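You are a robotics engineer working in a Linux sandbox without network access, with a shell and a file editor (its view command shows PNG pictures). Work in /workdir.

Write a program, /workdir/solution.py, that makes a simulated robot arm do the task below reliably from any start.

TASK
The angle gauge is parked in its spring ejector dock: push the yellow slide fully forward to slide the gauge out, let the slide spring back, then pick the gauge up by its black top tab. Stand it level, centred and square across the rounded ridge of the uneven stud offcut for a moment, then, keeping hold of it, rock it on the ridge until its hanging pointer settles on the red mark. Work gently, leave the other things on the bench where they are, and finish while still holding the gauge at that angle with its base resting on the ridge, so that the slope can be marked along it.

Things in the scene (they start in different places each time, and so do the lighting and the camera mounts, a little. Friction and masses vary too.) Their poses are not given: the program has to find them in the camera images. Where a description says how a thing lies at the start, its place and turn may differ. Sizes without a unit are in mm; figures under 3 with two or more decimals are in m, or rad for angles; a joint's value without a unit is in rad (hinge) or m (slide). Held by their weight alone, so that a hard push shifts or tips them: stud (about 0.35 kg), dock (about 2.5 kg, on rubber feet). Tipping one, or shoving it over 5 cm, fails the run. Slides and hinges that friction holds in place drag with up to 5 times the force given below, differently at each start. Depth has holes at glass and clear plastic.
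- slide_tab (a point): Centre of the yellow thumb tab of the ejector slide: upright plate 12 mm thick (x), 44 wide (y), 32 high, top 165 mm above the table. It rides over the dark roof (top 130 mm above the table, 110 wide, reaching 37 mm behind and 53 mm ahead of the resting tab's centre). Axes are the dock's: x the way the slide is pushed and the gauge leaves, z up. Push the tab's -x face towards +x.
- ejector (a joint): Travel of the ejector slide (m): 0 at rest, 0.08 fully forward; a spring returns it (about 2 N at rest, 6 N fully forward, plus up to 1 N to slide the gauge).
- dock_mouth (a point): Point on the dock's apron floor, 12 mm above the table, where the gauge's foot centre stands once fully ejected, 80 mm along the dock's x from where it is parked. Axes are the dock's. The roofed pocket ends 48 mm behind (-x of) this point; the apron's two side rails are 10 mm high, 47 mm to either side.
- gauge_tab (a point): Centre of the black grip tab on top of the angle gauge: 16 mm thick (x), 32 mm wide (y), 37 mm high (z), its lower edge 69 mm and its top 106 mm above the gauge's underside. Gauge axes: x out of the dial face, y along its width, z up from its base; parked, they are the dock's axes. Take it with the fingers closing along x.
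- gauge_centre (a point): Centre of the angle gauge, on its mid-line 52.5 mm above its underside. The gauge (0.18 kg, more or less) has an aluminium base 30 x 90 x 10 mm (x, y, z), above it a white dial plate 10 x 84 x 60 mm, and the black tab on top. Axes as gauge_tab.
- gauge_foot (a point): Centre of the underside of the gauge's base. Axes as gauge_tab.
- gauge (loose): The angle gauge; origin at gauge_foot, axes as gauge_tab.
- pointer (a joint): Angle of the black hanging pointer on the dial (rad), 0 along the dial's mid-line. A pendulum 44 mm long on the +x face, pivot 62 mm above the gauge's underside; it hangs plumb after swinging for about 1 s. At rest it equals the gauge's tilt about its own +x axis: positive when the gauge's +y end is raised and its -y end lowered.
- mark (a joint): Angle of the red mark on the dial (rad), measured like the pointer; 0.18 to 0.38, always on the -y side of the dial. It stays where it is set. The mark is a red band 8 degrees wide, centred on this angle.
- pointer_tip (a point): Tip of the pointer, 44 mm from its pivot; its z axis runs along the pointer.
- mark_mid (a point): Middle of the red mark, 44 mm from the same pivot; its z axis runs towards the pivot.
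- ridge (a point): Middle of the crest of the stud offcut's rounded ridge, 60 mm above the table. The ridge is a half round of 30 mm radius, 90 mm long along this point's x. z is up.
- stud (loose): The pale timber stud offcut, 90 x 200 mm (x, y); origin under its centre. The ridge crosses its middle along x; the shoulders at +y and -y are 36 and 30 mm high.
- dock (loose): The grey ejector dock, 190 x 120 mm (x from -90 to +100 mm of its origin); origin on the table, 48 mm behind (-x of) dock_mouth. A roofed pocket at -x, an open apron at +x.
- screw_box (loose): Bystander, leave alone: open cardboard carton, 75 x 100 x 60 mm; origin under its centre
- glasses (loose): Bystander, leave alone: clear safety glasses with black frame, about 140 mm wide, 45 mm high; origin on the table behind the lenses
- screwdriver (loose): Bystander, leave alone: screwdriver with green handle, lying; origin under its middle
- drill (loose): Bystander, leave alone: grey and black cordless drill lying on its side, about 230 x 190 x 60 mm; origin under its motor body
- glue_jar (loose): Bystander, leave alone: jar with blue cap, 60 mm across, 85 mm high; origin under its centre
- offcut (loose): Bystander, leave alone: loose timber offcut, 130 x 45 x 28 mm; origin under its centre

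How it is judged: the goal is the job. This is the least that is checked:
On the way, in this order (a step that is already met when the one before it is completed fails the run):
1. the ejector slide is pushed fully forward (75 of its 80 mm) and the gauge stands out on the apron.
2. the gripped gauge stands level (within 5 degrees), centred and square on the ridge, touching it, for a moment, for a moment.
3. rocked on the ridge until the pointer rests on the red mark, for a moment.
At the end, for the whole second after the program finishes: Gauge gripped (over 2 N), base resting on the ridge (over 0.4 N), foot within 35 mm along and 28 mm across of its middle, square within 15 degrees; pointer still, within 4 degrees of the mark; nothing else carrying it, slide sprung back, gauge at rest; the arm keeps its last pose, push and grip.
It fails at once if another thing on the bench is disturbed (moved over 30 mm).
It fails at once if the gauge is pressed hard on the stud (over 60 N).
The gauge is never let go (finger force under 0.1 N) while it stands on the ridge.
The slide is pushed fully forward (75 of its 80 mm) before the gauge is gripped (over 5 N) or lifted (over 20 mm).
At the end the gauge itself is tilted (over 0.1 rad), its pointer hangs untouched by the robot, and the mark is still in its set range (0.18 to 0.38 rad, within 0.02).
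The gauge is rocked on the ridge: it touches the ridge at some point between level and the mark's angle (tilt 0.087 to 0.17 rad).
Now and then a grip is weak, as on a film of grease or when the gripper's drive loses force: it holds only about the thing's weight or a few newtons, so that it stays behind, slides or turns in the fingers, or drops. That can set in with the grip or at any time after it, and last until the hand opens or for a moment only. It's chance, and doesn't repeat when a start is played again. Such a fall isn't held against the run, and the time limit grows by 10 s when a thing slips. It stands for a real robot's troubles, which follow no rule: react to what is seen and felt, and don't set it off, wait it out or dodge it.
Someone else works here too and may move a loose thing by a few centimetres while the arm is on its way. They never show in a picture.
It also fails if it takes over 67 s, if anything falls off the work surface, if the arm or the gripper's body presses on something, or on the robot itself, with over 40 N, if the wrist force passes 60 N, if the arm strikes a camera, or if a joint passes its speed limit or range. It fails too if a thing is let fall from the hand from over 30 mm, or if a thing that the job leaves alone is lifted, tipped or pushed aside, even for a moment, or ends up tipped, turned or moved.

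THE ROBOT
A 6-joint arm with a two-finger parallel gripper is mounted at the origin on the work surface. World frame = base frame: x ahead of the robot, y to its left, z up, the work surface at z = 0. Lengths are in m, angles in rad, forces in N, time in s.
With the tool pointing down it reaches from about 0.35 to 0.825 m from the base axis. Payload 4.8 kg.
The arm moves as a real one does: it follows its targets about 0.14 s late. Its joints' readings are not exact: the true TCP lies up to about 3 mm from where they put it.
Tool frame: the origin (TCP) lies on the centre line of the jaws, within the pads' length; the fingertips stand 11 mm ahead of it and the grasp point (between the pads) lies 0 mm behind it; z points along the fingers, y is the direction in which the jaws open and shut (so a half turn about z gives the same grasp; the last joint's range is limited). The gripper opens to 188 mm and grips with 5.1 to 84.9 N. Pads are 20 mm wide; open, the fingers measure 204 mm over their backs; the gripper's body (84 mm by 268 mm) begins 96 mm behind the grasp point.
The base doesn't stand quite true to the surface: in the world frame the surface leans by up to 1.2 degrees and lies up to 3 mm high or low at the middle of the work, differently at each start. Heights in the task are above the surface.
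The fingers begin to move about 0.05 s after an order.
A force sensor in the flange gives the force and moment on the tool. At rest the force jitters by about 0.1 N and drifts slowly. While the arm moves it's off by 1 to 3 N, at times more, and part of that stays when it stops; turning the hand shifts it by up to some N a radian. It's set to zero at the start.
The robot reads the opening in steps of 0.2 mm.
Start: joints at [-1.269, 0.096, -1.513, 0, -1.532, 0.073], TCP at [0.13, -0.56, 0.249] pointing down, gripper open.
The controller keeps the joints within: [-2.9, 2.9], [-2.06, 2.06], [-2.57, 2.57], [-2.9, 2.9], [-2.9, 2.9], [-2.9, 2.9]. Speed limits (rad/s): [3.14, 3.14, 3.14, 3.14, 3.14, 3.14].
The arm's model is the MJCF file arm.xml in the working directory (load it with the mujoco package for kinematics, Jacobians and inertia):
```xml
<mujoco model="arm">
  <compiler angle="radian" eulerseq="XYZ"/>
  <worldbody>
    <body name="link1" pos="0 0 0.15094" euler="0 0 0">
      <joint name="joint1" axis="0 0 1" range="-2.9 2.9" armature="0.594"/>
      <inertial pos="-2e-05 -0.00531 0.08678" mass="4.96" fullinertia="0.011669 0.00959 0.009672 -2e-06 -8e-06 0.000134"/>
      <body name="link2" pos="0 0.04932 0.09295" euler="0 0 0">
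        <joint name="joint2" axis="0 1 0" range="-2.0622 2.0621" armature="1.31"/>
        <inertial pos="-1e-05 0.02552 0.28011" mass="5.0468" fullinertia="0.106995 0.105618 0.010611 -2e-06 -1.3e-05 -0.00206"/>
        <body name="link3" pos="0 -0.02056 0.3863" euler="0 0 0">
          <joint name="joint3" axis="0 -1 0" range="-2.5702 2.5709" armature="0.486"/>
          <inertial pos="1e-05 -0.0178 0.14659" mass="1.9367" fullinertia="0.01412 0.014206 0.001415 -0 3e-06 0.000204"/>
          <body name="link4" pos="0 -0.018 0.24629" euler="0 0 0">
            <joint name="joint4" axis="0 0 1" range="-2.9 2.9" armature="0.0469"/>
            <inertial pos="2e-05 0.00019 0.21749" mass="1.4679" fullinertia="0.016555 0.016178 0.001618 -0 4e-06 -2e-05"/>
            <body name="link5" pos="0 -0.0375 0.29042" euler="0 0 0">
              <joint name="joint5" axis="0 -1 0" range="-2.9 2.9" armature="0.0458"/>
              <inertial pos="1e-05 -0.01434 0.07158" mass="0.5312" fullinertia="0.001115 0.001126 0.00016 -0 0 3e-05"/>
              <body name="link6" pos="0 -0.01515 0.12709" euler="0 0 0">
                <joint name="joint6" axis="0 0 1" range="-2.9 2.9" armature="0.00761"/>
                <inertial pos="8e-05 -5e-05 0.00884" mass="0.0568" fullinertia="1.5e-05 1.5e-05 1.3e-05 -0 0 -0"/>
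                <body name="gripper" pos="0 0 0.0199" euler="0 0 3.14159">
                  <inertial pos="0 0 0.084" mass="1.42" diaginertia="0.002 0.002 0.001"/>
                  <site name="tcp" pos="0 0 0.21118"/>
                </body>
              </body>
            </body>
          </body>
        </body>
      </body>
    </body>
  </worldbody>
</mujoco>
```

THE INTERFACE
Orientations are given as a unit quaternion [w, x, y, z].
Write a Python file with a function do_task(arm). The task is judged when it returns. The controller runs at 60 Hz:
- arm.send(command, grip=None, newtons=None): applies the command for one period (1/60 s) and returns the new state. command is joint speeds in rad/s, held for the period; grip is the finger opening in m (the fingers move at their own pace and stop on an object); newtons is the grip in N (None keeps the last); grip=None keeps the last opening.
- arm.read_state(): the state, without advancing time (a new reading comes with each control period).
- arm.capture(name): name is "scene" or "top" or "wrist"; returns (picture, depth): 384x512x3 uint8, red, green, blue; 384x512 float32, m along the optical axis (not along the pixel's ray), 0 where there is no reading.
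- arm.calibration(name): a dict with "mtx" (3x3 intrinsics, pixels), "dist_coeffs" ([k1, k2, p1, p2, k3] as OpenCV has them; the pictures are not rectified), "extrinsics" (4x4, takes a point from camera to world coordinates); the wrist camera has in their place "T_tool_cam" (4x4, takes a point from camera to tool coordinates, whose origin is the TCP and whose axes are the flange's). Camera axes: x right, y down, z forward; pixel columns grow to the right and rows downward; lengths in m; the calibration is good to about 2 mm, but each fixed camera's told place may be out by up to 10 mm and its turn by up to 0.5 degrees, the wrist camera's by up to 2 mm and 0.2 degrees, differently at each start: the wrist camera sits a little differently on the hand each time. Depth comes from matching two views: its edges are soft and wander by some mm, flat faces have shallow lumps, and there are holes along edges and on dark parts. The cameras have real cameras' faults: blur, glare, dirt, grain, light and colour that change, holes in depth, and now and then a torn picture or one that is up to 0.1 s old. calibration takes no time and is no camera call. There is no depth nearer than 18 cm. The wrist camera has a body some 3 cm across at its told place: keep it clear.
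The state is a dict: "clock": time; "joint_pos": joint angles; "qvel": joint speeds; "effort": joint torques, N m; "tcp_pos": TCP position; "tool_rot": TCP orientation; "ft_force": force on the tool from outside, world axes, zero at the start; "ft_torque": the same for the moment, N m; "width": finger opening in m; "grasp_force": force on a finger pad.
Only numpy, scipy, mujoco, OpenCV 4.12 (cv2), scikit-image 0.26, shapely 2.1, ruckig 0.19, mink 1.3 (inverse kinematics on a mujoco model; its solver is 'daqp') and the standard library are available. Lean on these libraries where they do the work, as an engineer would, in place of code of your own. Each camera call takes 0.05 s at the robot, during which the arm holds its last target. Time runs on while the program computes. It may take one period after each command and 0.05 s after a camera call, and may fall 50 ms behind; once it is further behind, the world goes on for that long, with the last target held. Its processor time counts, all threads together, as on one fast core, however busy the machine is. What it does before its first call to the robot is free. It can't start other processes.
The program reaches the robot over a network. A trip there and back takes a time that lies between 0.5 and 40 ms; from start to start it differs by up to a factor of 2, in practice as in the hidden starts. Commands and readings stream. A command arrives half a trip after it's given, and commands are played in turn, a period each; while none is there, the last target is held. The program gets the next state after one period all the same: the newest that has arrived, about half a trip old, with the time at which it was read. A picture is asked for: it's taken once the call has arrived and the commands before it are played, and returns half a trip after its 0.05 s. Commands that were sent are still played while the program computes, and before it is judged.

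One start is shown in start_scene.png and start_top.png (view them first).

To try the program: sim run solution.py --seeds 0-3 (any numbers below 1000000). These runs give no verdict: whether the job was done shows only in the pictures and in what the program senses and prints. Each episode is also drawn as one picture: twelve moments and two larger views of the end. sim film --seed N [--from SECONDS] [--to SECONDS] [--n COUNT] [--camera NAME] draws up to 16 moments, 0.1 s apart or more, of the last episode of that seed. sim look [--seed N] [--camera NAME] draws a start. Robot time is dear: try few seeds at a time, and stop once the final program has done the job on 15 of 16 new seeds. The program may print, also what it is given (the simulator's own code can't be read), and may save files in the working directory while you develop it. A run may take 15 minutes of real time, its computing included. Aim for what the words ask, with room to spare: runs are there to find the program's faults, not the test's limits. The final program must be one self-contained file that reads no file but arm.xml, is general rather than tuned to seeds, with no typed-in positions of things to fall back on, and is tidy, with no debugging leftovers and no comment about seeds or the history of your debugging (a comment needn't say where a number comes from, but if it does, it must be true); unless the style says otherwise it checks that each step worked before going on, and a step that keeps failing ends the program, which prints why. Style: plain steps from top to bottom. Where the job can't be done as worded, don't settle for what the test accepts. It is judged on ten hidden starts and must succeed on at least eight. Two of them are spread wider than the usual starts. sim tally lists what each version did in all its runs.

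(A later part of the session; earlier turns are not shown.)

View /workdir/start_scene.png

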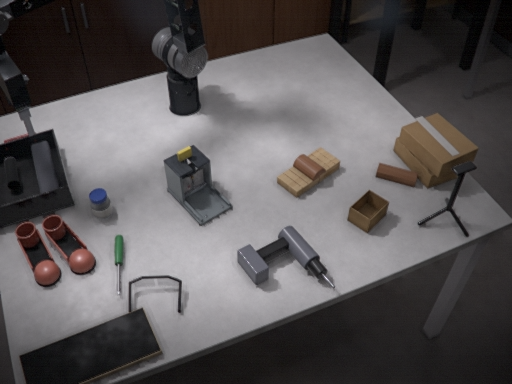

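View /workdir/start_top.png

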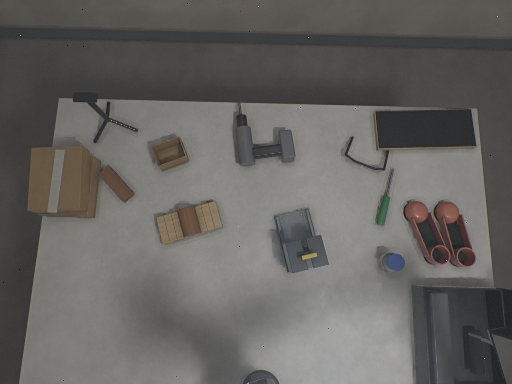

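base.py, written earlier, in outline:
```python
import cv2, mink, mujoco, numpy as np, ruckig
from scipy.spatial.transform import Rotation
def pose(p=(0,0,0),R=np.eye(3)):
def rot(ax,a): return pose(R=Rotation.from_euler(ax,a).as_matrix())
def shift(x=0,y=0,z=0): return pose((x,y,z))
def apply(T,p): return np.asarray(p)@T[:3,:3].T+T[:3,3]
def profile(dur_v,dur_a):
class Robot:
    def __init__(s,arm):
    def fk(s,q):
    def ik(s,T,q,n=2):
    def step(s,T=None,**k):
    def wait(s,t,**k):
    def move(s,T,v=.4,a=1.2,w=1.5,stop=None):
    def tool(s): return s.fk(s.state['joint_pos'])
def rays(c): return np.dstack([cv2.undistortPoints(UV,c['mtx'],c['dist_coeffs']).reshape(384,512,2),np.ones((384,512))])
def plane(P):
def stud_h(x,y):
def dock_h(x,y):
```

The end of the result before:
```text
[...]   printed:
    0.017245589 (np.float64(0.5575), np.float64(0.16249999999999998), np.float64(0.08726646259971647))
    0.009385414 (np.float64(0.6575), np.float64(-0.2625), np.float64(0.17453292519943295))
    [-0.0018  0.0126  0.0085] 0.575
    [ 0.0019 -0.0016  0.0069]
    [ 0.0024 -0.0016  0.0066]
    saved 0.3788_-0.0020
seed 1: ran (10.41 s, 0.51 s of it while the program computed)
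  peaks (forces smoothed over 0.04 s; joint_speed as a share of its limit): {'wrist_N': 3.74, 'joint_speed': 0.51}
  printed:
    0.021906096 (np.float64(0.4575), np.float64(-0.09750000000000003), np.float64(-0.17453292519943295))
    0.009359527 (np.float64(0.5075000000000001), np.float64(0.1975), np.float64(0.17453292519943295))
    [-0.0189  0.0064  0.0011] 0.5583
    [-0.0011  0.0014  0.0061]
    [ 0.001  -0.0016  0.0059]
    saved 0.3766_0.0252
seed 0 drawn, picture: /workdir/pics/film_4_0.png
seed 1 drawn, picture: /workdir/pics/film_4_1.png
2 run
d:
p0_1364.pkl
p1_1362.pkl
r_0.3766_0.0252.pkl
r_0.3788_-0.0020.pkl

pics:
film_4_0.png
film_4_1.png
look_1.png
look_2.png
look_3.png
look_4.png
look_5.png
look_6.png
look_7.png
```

```bash
cd /workdir; cat > v2.py <<'E'
import pickle,glob,numpy as np,cv2
np.set_printoptions(precision=4,suppress=True,linewidth=150)
from base import *
rows=[]
for f in sorted(glob.glob('d/r_*.pkl')):
    o=pickle.load(open(f,'rb')); row=[];row2=[]
    c=o['cal']['wrist']
    for n,im,d,st in o['caps']:
        if n!='wrist': continue
        T=pose(st['tcp_pos'],Rotation.from_quat(st['tool_rot'],scalar_first=True).as_matrix())@c['T_tool_cam']
        P=apply(T,rays(c)*d[...,None])
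        h=cv2.applyColorMap(np.clip((P[...,2]+.02)/.2*255,0,255).astype(np.uint8),cv2.COLORMAP_TURBO); h[d==0]=0
        row.append(im[...,::-1]);row2.append(h)
    rows+=[np.hstack(row),np.hstack(row2)]
    q=np.cumsum([l[0] for l in o['log']],0)/60
    for i in list(range(0,60,10))+list(range(60,len(q),30)):
        st=o['log'][i][1]; print('%.2f'%st['clock'],st['joint_pos']-q[i],st['ft_force'].round(1),st['width'],round(st['grasp_force'],1))
cv2.imwrite('m.png',np.vstack(rows))
E
python v2.py
```

View /workdir/m.png

View /workdir/pics/film_4_1.png

```text
0.57 [-1.2728  0.1013 -1.52    0.0046 -1.5285  0.0731] [-0.   0.3 -1.9] 0.18818 0.0
0.74 [-1.2727  0.1023 -1.536   0.0046 -1.5128  0.0731] [-0.3  0.4 -2.6] 0.18818 0.0
0.91 [-1.2728  0.1014 -1.5731  0.0031 -1.4773  0.0727] [-0.3  1.1 -3.7] 0.18818 0.0
1.07 [-1.2727  0.0926 -1.5774  0.0027 -1.4757  0.0724] [-0.6  0.8 -1.2] 0.18818 0.0
1.24 [-1.2727  0.0905 -1.5348  0.0023 -1.5132  0.0723] [-0.   0.4 -0.3] 0.18818 0.0
1.41 [-1.2754  0.1019 -1.5076  0.0012 -1.5315  0.0747] [-0.1 -0.1 -1.2] 0.18818 0.0
1.57 [-1.3002  0.1495 -1.4508  0.     -1.5452  0.0877] [-0.9 -1.1 -2. ] 0.18818 0.0
2.08 [-1.4316  0.1983 -1.4029  0.0001 -1.5434  0.0468] [ 2.1  1.9 -1.3] 0.18818 0.0
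2.58 [-1.4511  0.0441 -1.5155  0.0014 -1.5841  0.024 ] [ 2.1  5.5 -1.1] 0.18818 0.0
3.08 [-1.3177  0.0142 -1.5757  0.0029 -1.5548  0.0913] [ 1.9  8.  -2.3] 0.18818 0.0
3.58 [-1.2653  0.0948 -1.5144 -0.0001 -1.5334  0.0718] [ 1.4  7.8 -1.5] 0.18818 0.0
4.12 [-1.2688  0.1046 -1.5344  0.     -1.5036  0.0725] [ 1.3  7.9 -2.9] 0.18818 0.0
4.62 [-1.2692  0.1003 -1.5199 -0.0001 -1.5224  0.0727] [ 1.6  7.6 -0.2] 0.18818 0.0
5.12 [-1.1925  0.1636 -1.4361  0.0001 -1.5355  0.0953] [ 2.2  8.1 -0.8] 0.18818 0.0
5.62 [-1.1987  0.1132 -1.4868 -0.0002 -1.5425  0.1106] [ 1.1  6.8 -1.4] 0.18818 0.0
6.12 [-1.2724  0.0958 -1.5121 -0.0015 -1.5335  0.0753] [ 1.9  6.6 -1.4] 0.18818 0.0
6.67 [-1.2694  0.0958 -1.5131 -0.     -1.5323  0.0731] [ 2.   6.1 -1.3] 0.142202 0.0
7.17 [-1.269   0.0958 -1.5131 -0.     -1.5322  0.073 ] [ 2.1  6.2 -1.2] 0.021146 0.0
7.67 [-1.269   0.0958 -1.5131 -0.     -1.5322  0.073 ] [ 2.   6.2 -1.2] 0.000388 0.0
8.22 [-1.2714  0.1384 -1.4637 -0.     -1.5338  0.0697] [ 3.9  6.4 -0.1] 0.000388 0.0
8.72 [-1.269   0.0976 -1.5125 -0.     -1.5326  0.0724] [ 2.1  6.2 -1.2] 0.000388 0.0
0.59 [-1.2686  0.1013 -1.52    0.0046 -1.5296  0.0733] [-0.4  0.4 -2.4] 0.18818 0.0
0.76 [-1.2686  0.1023 -1.536   0.0046 -1.5127  0.0732] [-0.3 -0.1 -2.5] 0.18818 0.0
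0.93 [-1.2686  0.1014 -1.5731  0.0032 -1.4776  0.0729] [-0.3  0.1 -4.1] 0.18818 0.0
1.09 [-1.2686  0.0926 -1.5774  0.0027 -1.4758  0.0726] [-0.2  0.3 -1.8] 0.18818 0.0
1.26 [-1.2686  0.0905 -1.5348  0.0021 -1.5146  0.0725] [-0.3  0.2 -0.2] 0.18818 0.0
1.43 [-1.2748  0.0973 -1.512   0.0014 -1.5364  0.0754] [-0.1  0.7 -2.1] 0.18818 0.0
1.59 [-1.3159  0.1175 -1.4788 -0.0047 -1.55    0.095 ] [-4.2 -0.6 -0.6] 0.18818 0.0
2.09 [-1.4001  0.0736 -1.4963 -0.     -1.5675  0.1308] [-4.7 -0.1 -2.6] 0.18818 0.0
2.59 [-1.3347  0.012  -1.5879  0.003  -1.5435  0.1411] [-9.3 -3.  -2.1] 0.18818 0.0
3.09 [-1.2676  0.0941 -1.5165  0.0004 -1.5279  0.0722] [-9.4 -5.4 -1.9] 0.18818 0.0
3.64 [-1.2676  0.0971 -1.5168 -0.0001 -1.5276  0.0721] [-9.9 -6.2 -2.3] 0.18818 0.0
4.14 [-1.2686  0.1    -1.5463 -0.0001 -1.4991  0.0726] [-9.7 -6.7 -1.2] 0.18818 0.0
4.64 [-1.328   0.1653 -1.4179 -0.0018 -1.5585  0.0217] [-6.9 -3.8 -2.7] 0.18818 0.0
5.14 [-1.3552  0.1481 -1.4436 -0.0024 -1.5482 -0.0131] [-11.1  -6.8  -4. ] 0.18818 0.0
5.64 [-1.3274  0.1023 -1.4965 -0.002  -1.5405  0.0191] [-10.6  -4.1  -2. ] 0.18818 0.0
6.14 [-1.2705  0.0957 -1.5122 -0.0013 -1.5329  0.0751] [-9.4 -5.2 -1.9] 0.18818 0.0
6.69 [-1.2691  0.0957 -1.5131 -0.0001 -1.5323  0.0732] [-9.3 -5.3 -1.7] 0.134054 0.0
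7.19 [-1.2691  0.0957 -1.5131 -0.     -1.5322  0.073 ] [-9.2 -5.3 -1.7] 0.013192 0.0
7.69 [-1.269   0.0957 -1.5131 -0.     -1.5322  0.073 ] [-9.  -5.1 -1.8] 0.000388 0.0
8.24 [-1.2791  0.1371 -1.4556 -0.0001 -1.5522  0.0628] [-8.6 -5.2 -0.6] 0.000388 0.0
8.74 [-1.2691  0.0976 -1.5126  0.0005 -1.5345  0.0725] [-9.3 -5.3 -1.6] 0.000388 0.0
```

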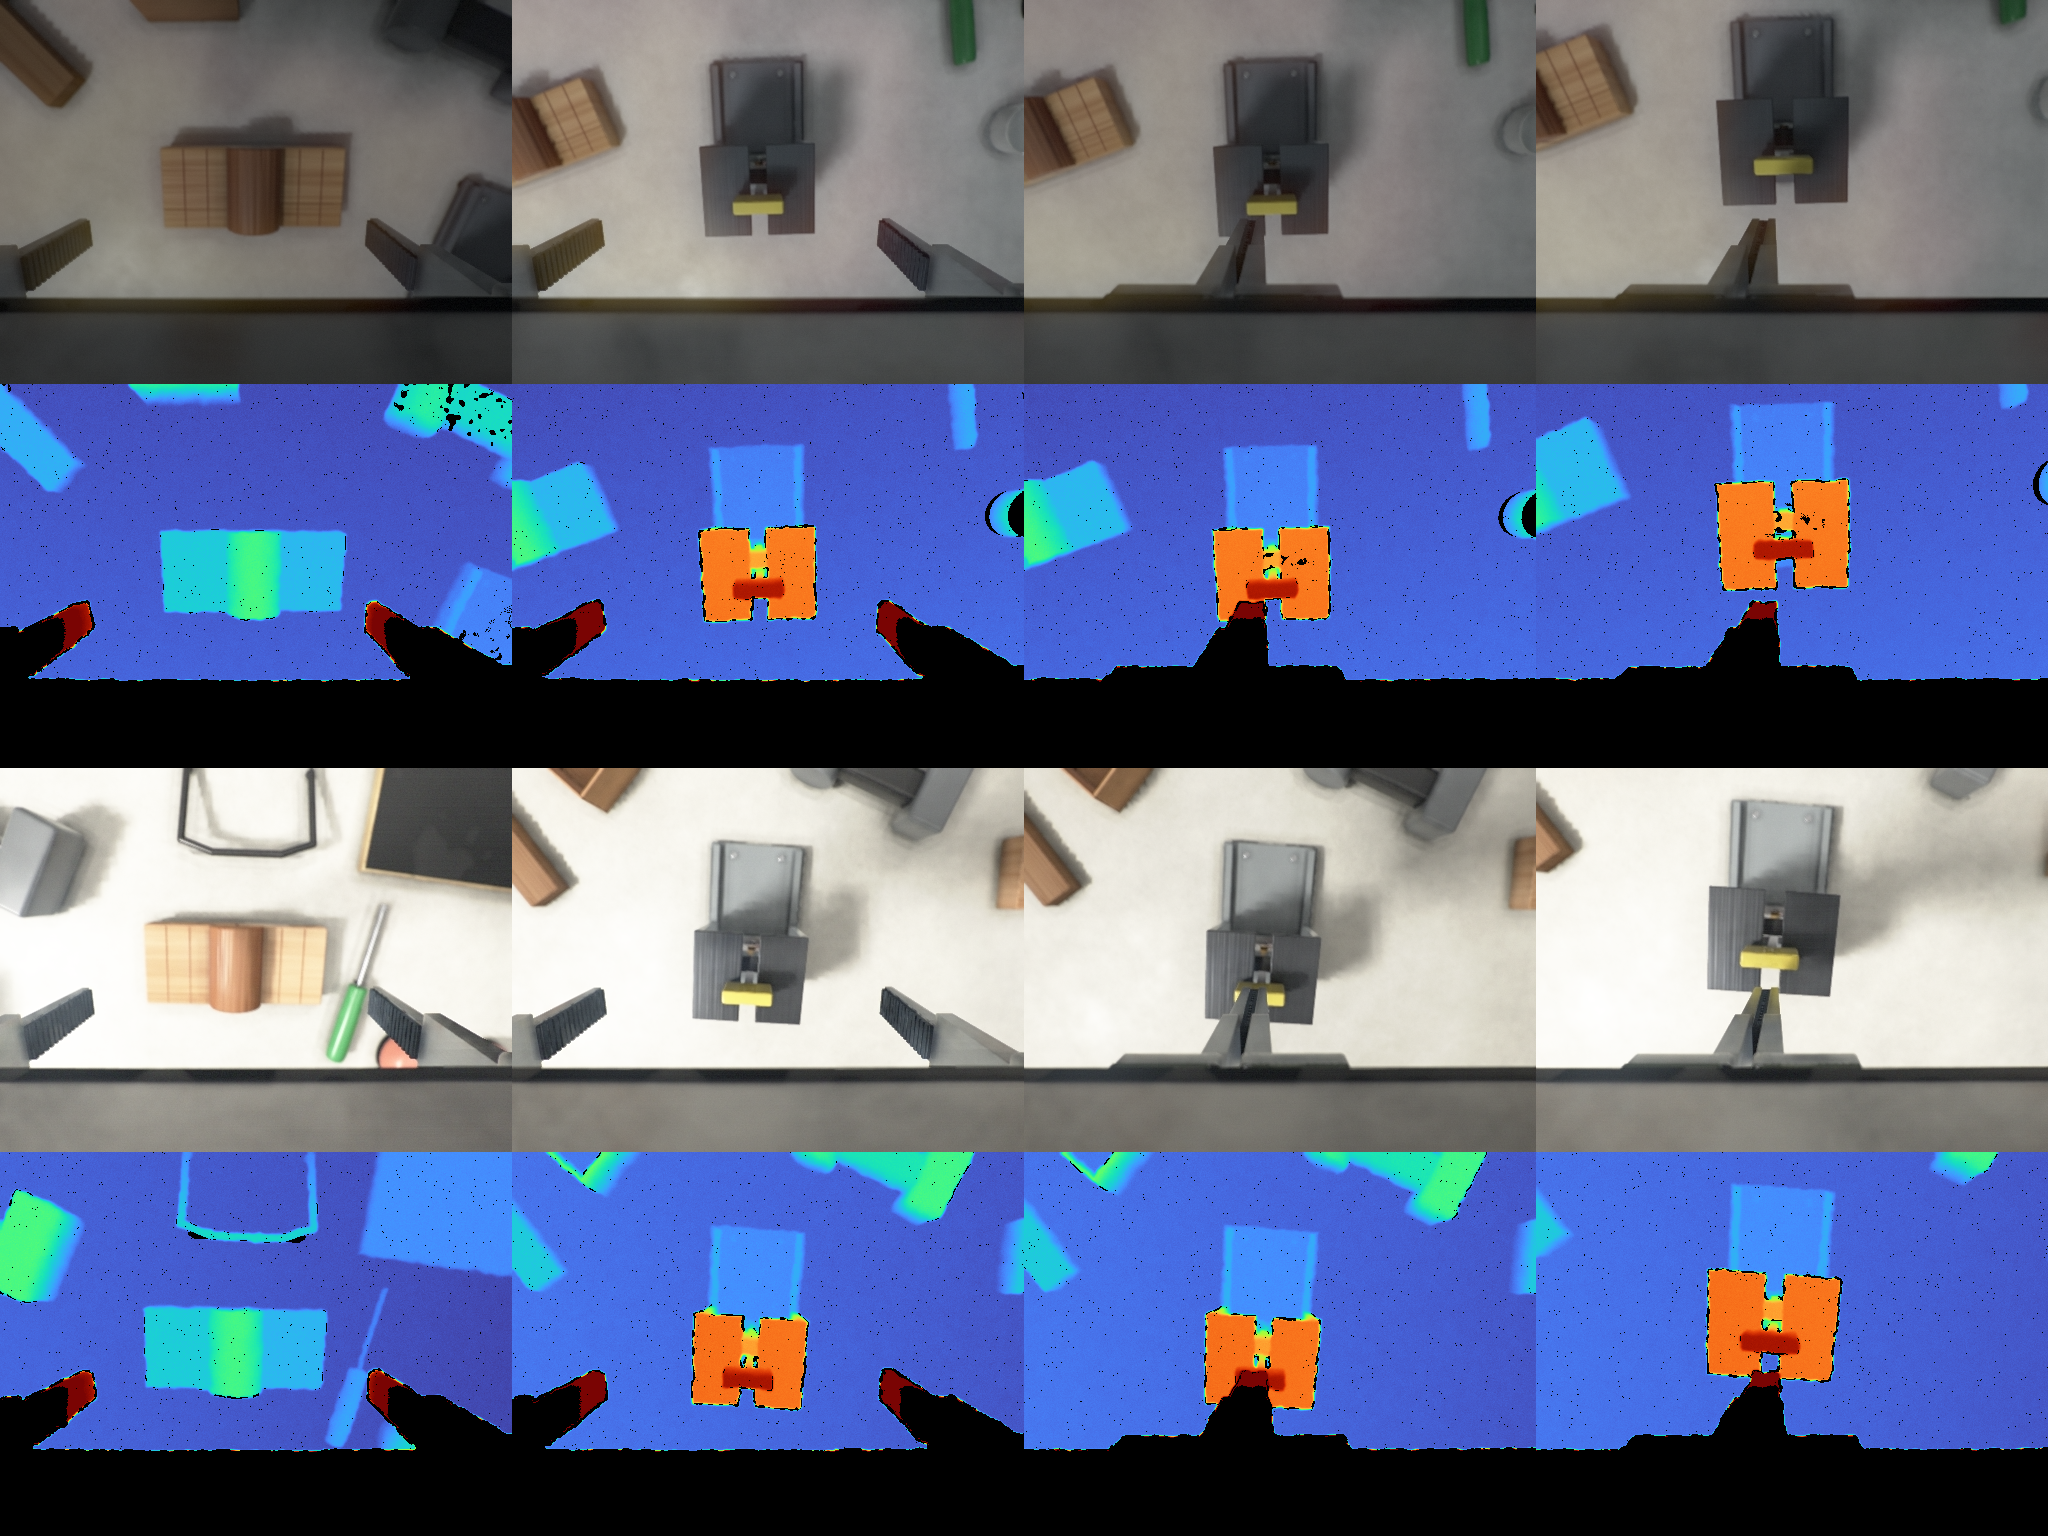

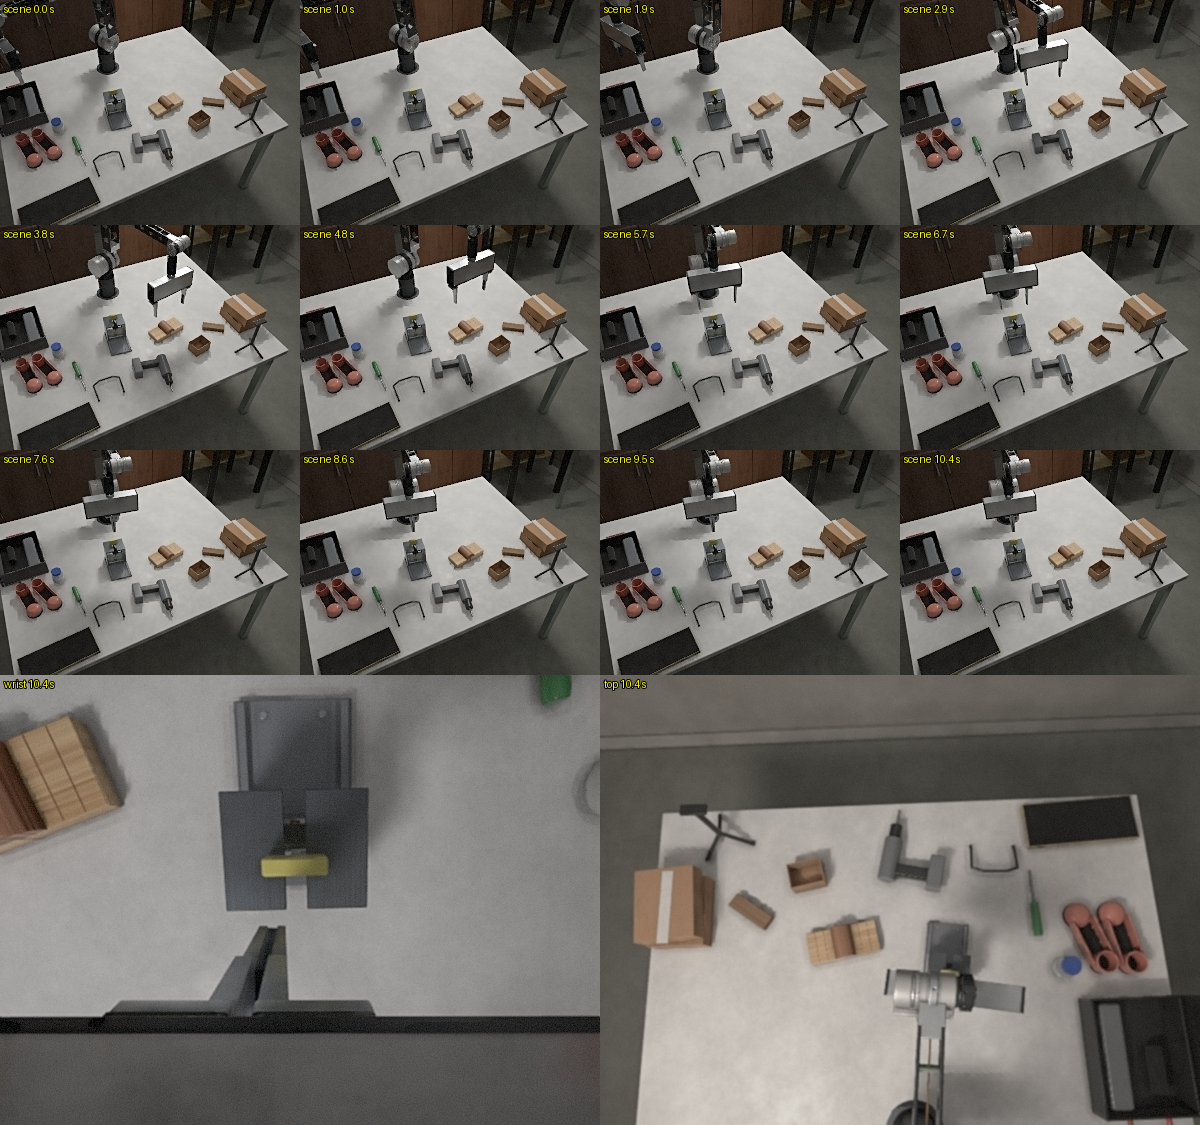

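```bash
cd /workdir; cat >> base.py <<'E'
from scipy.optimize import least_squares
def box(P,lo,hi):
    lo=np.array(lo)/1000; hi=np.array(hi)/1000
    q=abs(P-(lo+hi)/2)-(hi-lo)/2
    return np.linalg.norm(np.maximum(q,0),axis=1)+np.minimum(q.max(1),0)
def dock_sd(P):
    return np.min([box(P,(-90,-55,0),(0,55,130)),box(P,(-90,-60,0),(100,60,12)),box(P,(-59,-22,130),(-47,22,165)),box(P,(0,47,0),(100,55,22)),box(P,(0,-55,0),(100,-47,22))],0)
def stud_sd(P):
    a=np.hypot(P[:,1],P[:,2]-.03)-.03; b=abs(P[:,0])-.045
    cyl=np.hypot(np.maximum(a,0),np.maximum(b,0))+np.minimum(np.maximum(a,b),0)
    return np.min([box(P,(-45,-100,0),(45,0,30)),box(P,(-45,0,0),(45,100,36)),cyl],0)
def wcloud(r):
    im,d=r.arm.capture('wrist'); c=r.cal['wrist']
    T=r.tool()@c['T_tool_cam']
    return apply(T,(rays(c)*d[...,None])[d>0])
def tableframe(pl):
    n=np.array([-pl[0],-pl[1],1.]); n/=np.linalg.norm(n)
    return pose((0,0,pl[2]),Rotation.align_vectors([n],[[0,0,1]])[0].as_matrix())
def refine(P,T0,sd):
    pl=plane(P[::17]); B=tableframe(pl); T0=B@T0; print(pl)
    L=apply(inv(T0),P[::3]); L=L[(L[:,2]>.008)&(sd(L)<.02)]
    f=lambda x:shift(x[0],x[1],0)@rot('z',x[2])
    x=least_squares(lambda x:sd(apply(inv(f(x)),L)),np.zeros(3),loss='cauchy',f_scale=.002,x_scale=[1,1,10]).x
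    print(x); return T0@f(x)
E
cat > e1.py <<'E'
def do_task(arm):
    np.set_printoptions(precision=4,suppress=True)
    r=Robot(arm)
    (D,S),pl=coarse(r.cal['top'],arm.capture('top')[1]); print(pl,arm.read_state()['clock'])
    r.step(grip=0.,newtons=20)
    r.move(shift(z=.06)@r.T)
    r.move(D@shift(-.085,0,.22)@DOWN,v=.6); r.wait(.6); r.q=r.state['joint_pos'].copy(); r.T=r.tool()
    D=refine(wcloud(r),D,dock_sd)
    r.move(D@shift(-.082,0,.19)@DOWN); r.move(D@shift(-.082,0,.152)@DOWN); r.wait(.4)
    f0=r.state['ft_force']; arm.capture('wrist')
    def stop():
        f=D[:3,:3].T@(r.state['ft_force']-f0); p=apply(inv(D),r.state['tcp_pos'])
        stop.n+=1
        if stop.n%6==0 or p[0]>.005: print('%.2f'%r.state['clock'],p*1000,f.round(1))
        return -f[0]>13
    stop.n=0
    r.move(D@shift(0.002,0,.152)@DOWN,v=.05,stop=stop)
    r.move(D@shift(0.014,0,.152)@DOWN,v=.01,stop=stop); 
    for i in range(15): r.step(); stop()
    arm.capture('wrist')
    r.move(D@shift(-.08,0,.152)@DOWN,v=.12)
    r.move(D@shift(-.08,0,.2)@DOWN)
    G=D@shift(.048,0,.012)
    r.move(G@shift(0.0,0,.2)@DOWN); r.wait(.4); arm.capture('wrist')
    r.step(grip=.188)
    r.move(G@shift(0.04,0,.13)@rot('y',.45)@DOWN); r.wait(.5); arm.capture('wrist'); print(r.q)
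    r.move(G@shift(0.05,0,.10)@rot('y',.6)@DOWN); r.wait(.5); arm.capture('wrist');arm.capture('scene'); print(r.q)
    r.step(grip=.045)
    r.move(G@shift(0.0,0,.2)@DOWN)
    A=rot('z',np.pi/2)@DOWN
    r.move(G@shift(0.0,0,.17)@A); r.wait(.4); arm.capture('wrist'); print(r.q)
    r.move(G@shift(0.0,0,.088)@A,v=.1); r.wait(.4); arm.capture('wrist')
    r.wait(.6,grip=0.,newtons=40); arm.capture('wrist'); print(r.state)
    r.move(G@shift(0.0,0,.17)@A,v=.1); r.wait(.4); arm.capture('wrist');arm.capture('scene'); print(r.state)
    r.move(G@shift(0.0,0,.17)@rot('x',.3)@A,v=.1); r.wait(1); arm.capture('wrist');arm.capture('scene'); print(r.state)
E
cat base.py e1.py rec.py > run.py; sim run run.py --seeds 1
```

```text
seed 1: ran (23.26 s, 0.5 s of it while the program computed)
  peaks (forces smoothed over 0.04 s; joint_speed as a share of its limit): {'wrist_N': 7.7, 'joint_speed': 0.49}
  printed:
    0.021906096 (np.float64(0.4575), np.float64(-0.09750000000000003), np.float64(-0.17453292519943295))
    0.009359527 (np.float64(0.5075000000000001), np.float64(0.1975), np.float64(0.17453292519943295))
    [-0.0189  0.0064  0.0011] 0.375
    [-0.0191  0.0002  0.0095]
    [ 0.0016 -0.0104  0.0304]
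    4.85 [-81.8652  -0.5471 151.613 ] [0.3 0.2 0. ]
    4.95 [-81.8724  -0.5277 149.9563] [ 0.1 -0.2  0.3]
    5.05 [-80.7549  -0.5245 148.6802] [-0.4  0.3 -0. ]
    5.15 [-74.4733  -0.5153 149.5896] [0.3 0.3 0.4]
    5.25 [-67.9024  -0.4896 150.3794] [-0.   0.8 -0.7]
    5.35 [-64.4342  -0.4924 150.4923] [-3.9  0.2  1.2]
    5.45 [-59.0627  -0.4776 150.5595] [-3.5  0.2 -0.5]
    5.55 [-53.5711  -0.4689 150.5958] [-3.4  0.3 -1.1]
    5.65 [-48.2487  -0.4567 150.6357] [-4.1  0.3 -2.5]
    5.75 [-43.0361  -0.4491 150.6738] [-4.2  0.7 -2.7]
    5.85 [-37.8895  -0.4439 150.7106] [-4.7  0.1 -3.5]
    5.95 [-32.7882  -0.4358 150.7471] [-5.4  0.4 -4.3]
    6.05 [-27.8092  -0.4311 150.7803] [-4.8  0.1 -3.6]
    6.15 [-22.906   -0.4251 150.8039] [-5.5  0.5 -3.7]
    6.25 [-17.9913  -0.4178 150.8328] [-5.9  0.8 -2.9]
    6.35 [-13.0707  -0.4123 150.8578] [-6.3  0.1 -3.4]
    6.45 [ -8.1506  -0.4109 150.8857] [-5.9  0.5 -2.8]
    6.55 [ -3.2797  -0.4056 150.9086] [-5.9  1.1 -2.1]
    6.65 [ -0.1342  -0.4098 150.9158] [-5.7  0.7 -2.1]
    6.75 [  0.8981  -0.4064 150.9241] [-6.1  0.7 -2.1]
    6.85 [  1.789   -0.4024 150.9362] [-6.3  0.9 -2.2]
    6.95 [  2.691   -0.4018 150.9415] [-6.3  0.9 -2.1]
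    7.05 [  3.8001  -0.4006 150.9425] [-5.7  0.5 -2.3]
    7.15 [  4.7939  -0.3986 150.9477] [-6.4  0.6 -1.9]
    7.18 [  5.1228  -0.3989 150.9502] [-6.7  0.4 -2.2]
    7.20 [  5.2882  -0.3977 150.9522] [-6.6  0.3 -2.1]
    7.22 [  5.4476  -0.3963 150.9495] [-6.5  0.6 -2. ]
    7.23 [  5.6147  -0.3957 150.9538] [-6.4  0.2 -2.1]
    7.25 [  5.7757  -0.3983 150.9499] [-6.7  0.3 -2. ]
    7.27 [  5.9396  -0.4001 150.9534] [-6.5  0.2 -1.9]
    7.28 [  6.1022  -0.3942 150.9559] [-6.4  0.2 -2. ]
    7.30 [  6.2643  -0.3968 150.9525] [-6.7  0.2 -2.2]
    7.32 [  6.4299  -0.3917 150.9563] [-6.7  0.2 -1.7]
    7.33 [  6.5921  -0.3947 150.9548] [-6.8  0.4 -1.8]
    7.35 [  6.7586  -0.3954 150.9583] [-6.9  0.1 -1.8]
    7.37 [  6.9195  -0.3974 150.9598] [-6.8  0.2 -1.5]
    7.38 [  7.0822  -0.3955 150.9593] [-6.7  0.3 -1.6]
    7.40 [  7.2464  -0.3933 150.9601] [-6.5  0.2 -1.8]
    7.42 [  7.411   -0.393  150.9593] [-6.9  0.2 -1.9]
    7.43 [  7.5742  -0.3953 150.9623] [-6.6  0.5 -1.6]
    7.45 [  7.7389  -0.3973 150.9626] [-6.7  0.4 -1.7]
    7.47 [  7.8996  -0.3935 150.9618] [-6.8  0.3 -1.5]
    7.48 [  8.0644  -0.3962 150.9644] [-6.9  0.5 -1.7]
    7.50 [  8.2301  -0.3924 150.9671] [-7.   0.5 -1.5]
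    7.52 [  8.3942  -0.395  150.9707] [-7.1  0.4 -1.5]
    7.53 [  8.555   -0.3948 150.9654] [-7.   0.4 -2. ]
    7.55 [  8.7205  -0.3935 150.9681] [-7.   0.3 -1.7]
    7.57 [  8.8858  -0.393  150.9718] [-7.1  0.4 -1.7]
    7.58 [  9.0485  -0.3923 150.9698] [-7.   0.4 -1.6]
    7.60 [  9.2097  -0.3918 150.9716] [-6.8  0.6 -1.7]
    7.62 [  9.3768  -0.3922 150.9754] [-7.1  0.6 -1.9]
    7.63 [  9.5362  -0.3939 150.9727] [-6.8  0.6 -1.7]
    7.65 [  9.7027  -0.3928 150.9728] [-6.7  0.3 -1.7]
    7.67 [  9.8657  -0.3908 150.9718] [-6.6  0.2 -1.7]
    7.68 [ 10.0309  -0.3918 150.9756] [-6.6  0.2 -1.5]
    7.70 [ 10.1944  -0.3885 150.9766] [-6.6  0.3 -1.6]
    7.72 [ 10.3603  -0.3935 150.9781] [-6.6  0.5 -1.3]
    7.73 [ 10.522   -0.3886 150.9787] [-6.7  0.5 -1.3]
    7.75 [ 10.6889  -0.3866 150.9807] [-6.6  0.1 -1.2]
    7.77 [ 10.8482  -0.3905 150.9778] [-6.6  0.4 -1.2]
    7.78 [ 11.0149  -0.3904 150.9819] [-6.7  0.2 -1.3]
    7.80 [ 11.179   -0.3882 150.9812] [-6.8  0.4 -1. ]
    7.82 [ 11.3417  -0.3898 150.9793] [-6.8  0.5 -1. ]
    7.83 [ 11.5078  -0.3892 150.9827] [-6.9  0.5 -1.3]
    7.85 [ 11.6727  -0.3879 150.9843] [-6.9  0.7 -1.4]
    7.87 [ 11.83    -0.3894 150.9816] [-6.7  0.5 -1.4]
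    7.88 [ 11.9856  -0.3873 150.9809] [-6.5  0.4 -1.5]
    7.90 [ 12.1271  -0.3891 150.9896] [-6.5  0.4 -1.4]
    7.92 [ 12.2425  -0.3878 150.9886] [-6.7  0.3 -1.5]
    7.93 [ 12.3271  -0.386  150.9837] [-6.5  0.4 -1.4]
    7.95 [ 12.3955  -0.3873 150.9848] [-6.4  0.3 -1.4]
    7.97 [ 12.4483  -0.3868 150.9857] [-6.3  0.3 -1.4]
    7.98 [ 12.4877  -0.383  150.9885] [-6.5  0.2 -1.3]
    8.00 [ 12.5181  -0.3878 150.9889] [-6.5  0.4 -1.2]
    8.02 [ 12.5371  -0.3866 150.9874] [-6.5  0.3 -1.2]
    8.03 [ 12.5605  -0.3847 150.9871] [-6.5  0.2 -1.4]
    8.05 [ 12.569   -0.3865 150.984 ] [-6.6  0.5 -1.4]
    8.07 [ 12.5813  -0.386  150.9865] [-6.5  0.5 -1.4]
    8.08 [ 12.5894  -0.3887 150.9879] [-6.5  0.2 -1.2]
    8.10 [ 12.5951  -0.385  150.986 ] [-6.5  0.3 -1.3]
    [-0.1415  0.5332 -1.2555 -0.0011 -1.8218  0.0032]
    [-0.1419  0.7221 -1.0957 -0.0009 -1.9427  0.003 ]
    [-0.1402 -0.0079 -1.7479 -0.0025 -1.4205 -1.5664]
    {'clock': 18.5083, 'joint_pos': array([-0.1425,  0.0418, -1.8563, -0.0024, -1.2627, -1.5659]), 'qvel': array([0.0002, 0.0007, 0.0008, 0.0001, 0.0001, 0.0001]), 'effort': array([-4.0652, -8.9129, 13.4111, -2.0717,  0.7634, -0.1067]), 'tcp_pos': array([ 0.5062, -0.1158,  0.0993]), 'tool_rot': array([-0.0065,  0.7569,  0.6534, -0.0071]), 'ft_force': array([-5.2111,  9.8758, -1.2276]), 'ft_torque': array([0.0978, 0.0305, 0.15  ]), 'grasp_force': 11.2264484167099, 'width': 0.015908}
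    {'clock': 19.9917, 'joint_pos': array([-0.1425, -0.0076, -1.7489, -0.0029, -1.4194, -1.5661]), 'qvel': array([-0.0002, -0.0008,  0.0002, -0.0004,  0.0001, -0.0001]), 'effort': array([ -1.3075, -29.6742,  25.5615,  -1.1427,  -0.7774,  -0.1086]), 'tcp_pos': array([ 0.5078, -0.1162,  0.1811]), 'tool_rot': array([-0.0063,  0.757 ,  0.6534, -0.0074]), 'ft_force': array([-5.0546,  9.7816, -1.818 ]), 'ft_torque': array([0.1066, 0.0068, 0.1415]), 'grasp_force': 0.0, 'width': 0.000388}
    {'clock': 21.7917, 'joint_pos': array([-0.3448,  0.0463, -1.6954,  0.289 , -1.4819, -1.8024]), 'qvel': array([ 0.0001,  0.0002,  0.0002, -0.0001, -0.0003, -0.0007]), 'effort': array([ 5.1956, -9.6897, 25.2592,  0.8526, -1.0558, -0.1431]), 'tcp_pos': array([ 0.5079, -0.1166,  0.1813]), 'tool_rot': array([-0.1038,  0.75  ,  0.6446,  0.1061]), 'ft_force': array([-4.727 ,  8.4757,  0.0184]), 'ft_torque': array([-0.3083,  0.0429,  0.1491]), 'grasp_force': 0.0, 'width': 0.000388}
    saved 0.3766_0.0252
seed 1 drawn, picture: /workdir/pics/film_5_1.png
1 run
```

```bash
cd /workdir; cat > v3.py <<'E'
import pickle,glob,numpy as np,cv2,sys,os
from base import *
f=sys.argv[1] if len(sys.argv)>1 else max(glob.glob('d/r_*.pkl'),key=os.path.getmtime)
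o=pickle.load(open(f,'rb')); t=[]
for n,im,d,st in o['caps']:
    if n=='top': continue
    im=im[...,::-1].copy(); cv2.putText(im,'%.1f'%st['clock'],(5,20),0,.6,(0,255,255)); t.append(im)
t=t[-20:]
while len(t)%4: t.append(t[0]*0)
cv2.imwrite('m.png',np.vstack([np.hstack(t[i:i+4]) for i in range(0,len(t),4)]))
E
python v3.py; python -c "
import pickle,numpy as np
o=pickle.load(open('d/r_0.3766_0.0252.pkl','rb'))
for c,s in o['log'][::3]:
  if 17.6<s['clock']<20: print('%.2f'%s['clock'],s['tcp_pos'].round(4),s['ft_force'].round(1),s['width'],round(s['grasp_force'],1))
"
```

View /workdir/m.png

```text
17.61 [ 0.5064 -0.1158  0.0997] [-5.1 10.2 -1.1] 0.045008 0.0
17.66 [ 0.5065 -0.1158  0.0996] [-5.  10.1 -1.3] 0.045008 0.0
17.71 [ 0.5065 -0.1158  0.0996] [-5.  10.1 -1.2] 0.045008 0.0
17.76 [ 0.5065 -0.1158  0.0995] [-4.9 10.2 -1.1] 0.045008 0.0
17.81 [ 0.5065 -0.1158  0.0995] [-4.9 10.2 -0.9] 0.045008 0.0
17.86 [ 0.5065 -0.1158  0.0995] [-4.8 10.3 -1.1] 0.045008 0.0
17.96 [ 0.5065 -0.1158  0.0994] [-4.9 10.3 -1.4] 0.045008 0.0
18.01 [ 0.5065 -0.1158  0.0994] [-4.9 10.3 -1.1] 0.03977 0.0
18.06 [ 0.5064 -0.1158  0.0994] [-4.8 10.3 -1. ] 0.03007 0.0
18.11 [ 0.5064 -0.1158  0.0994] [-4.8 10.3 -1. ] 0.018818 0.0
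18.16 [ 0.5063 -0.1158  0.0994] [-4.9 10.1 -1.2] 0.015714 40.0
18.21 [ 0.5063 -0.1158  0.0993] [-5.1 10.2 -1.5] 0.015714 40.0
18.26 [ 0.5063 -0.1158  0.0993] [-4.8 10.1 -1.2] 0.015714 40.0
18.31 [ 0.5063 -0.1158  0.0993] [-5.1  9.9 -1.6] 0.015714 40.0
18.36 [ 0.5062 -0.1158  0.0993] [-5.1 10.1 -1.3] 0.015908 13.3
18.41 [ 0.5062 -0.1158  0.0993] [-5.1  9.9 -1.1] 0.015908 11.4
18.46 [ 0.5062 -0.1158  0.0993] [-5.2  9.8 -1. ] 0.015908 11.2
18.51 [ 0.5062 -0.1158  0.0993] [-5.2  9.9 -1.2] 0.015908 11.2
18.61 [ 0.5062 -0.1158  0.0993] [-5.1 10.  -1.3] 0.015908 11.2
18.66 [ 0.5062 -0.1158  0.0993] [-5.1 10.  -1.2] 0.015908 11.2
18.71 [ 0.5062 -0.1158  0.0993] [-5.2  9.9 -1.2] 0.015908 11.2
18.76 [ 0.5062 -0.1157  0.0993] [-5.   9.8 -1.3] 0.015908 11.2
18.81 [ 0.5062 -0.1157  0.0994] [-5.1  9.9 -3.1] 0.015908 11.2
18.86 [ 0.506  -0.1157  0.1015] [-4.3 10.1 -4. ] 0.015908 11.2
18.91 [ 0.5056 -0.1157  0.1064] [-4.9  9.4 -3.3] 0.015908 11.2
18.96 [ 0.5058 -0.1157  0.1122] [-4.8  9.9 -3. ] 0.015908 11.2
19.01 [ 0.5059 -0.1157  0.1181] [-5.3  9.9 -2.9] 0.015908 11.2
19.06 [ 0.5061 -0.1157  0.124 ] [-5.3  9.8 -3.1] 0.015908 11.2
19.11 [ 0.5062 -0.1158  0.1297] [-4.8 10.1 -0.2] 0.012998 5.5
19.16 [ 0.5064 -0.116   0.1356] [-5.7  9.4 -1.6] 0.004462 0.0
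19.21 [ 0.5069 -0.116   0.141 ] [-4.9  9.8 -1.7] 0.001552 0.0
19.26 [ 0.5071 -0.1161  0.1463] [-4.3  9.3 -2. ] 0.000582 0.0
19.31 [ 0.5072 -0.1161  0.1514] [-4.4  9.9 -1.9] 0.000388 0.0
19.36 [ 0.5074 -0.1162  0.1565] [-4.5  9.9 -2.1] 0.000388 0.0
19.41 [ 0.5075 -0.1161  0.1616] [-4.8  9.6 -1.8] 0.000388 0.0
19.46 [ 0.5076 -0.1162  0.1666] [-4.5  9.5 -1.5] 0.000388 0.0
19.51 [ 0.5078 -0.1162  0.1715] [-4.7 10.3 -1.4] 0.000388 0.0
19.56 [ 0.5081 -0.1163  0.1758] [-4.7  9.8 -1.1] 0.000388 0.0
19.61 [ 0.5083 -0.1163  0.1789] [-5.  10.  -0.7] 0.000388 0.0
19.66 [ 0.5082 -0.1163  0.1804] [-5.3 10.  -0.9] 0.000388 0.0
19.71 [ 0.508  -0.1162  0.1809] [-5.2  9.8 -1.4] 0.000388 0.0
19.76 [ 0.5079 -0.1162  0.181 ] [-5.1  9.9 -1.8] 0.000388 0.0
19.81 [ 0.5078 -0.1162  0.181 ] [-5.1  9.6 -1.7] 0.000388 0.0
19.86 [ 0.5078 -0.1162  0.1811] [-5.   9.8 -1.8] 0.000388 0.0
19.91 [ 0.5078 -0.1162  0.1811] [-5.   9.7 -1.9] 0.000388 0.0
19.96 [ 0.5078 -0.1162  0.1811] [-5.2  9.9 -1.7] 0.000388 0.0
```

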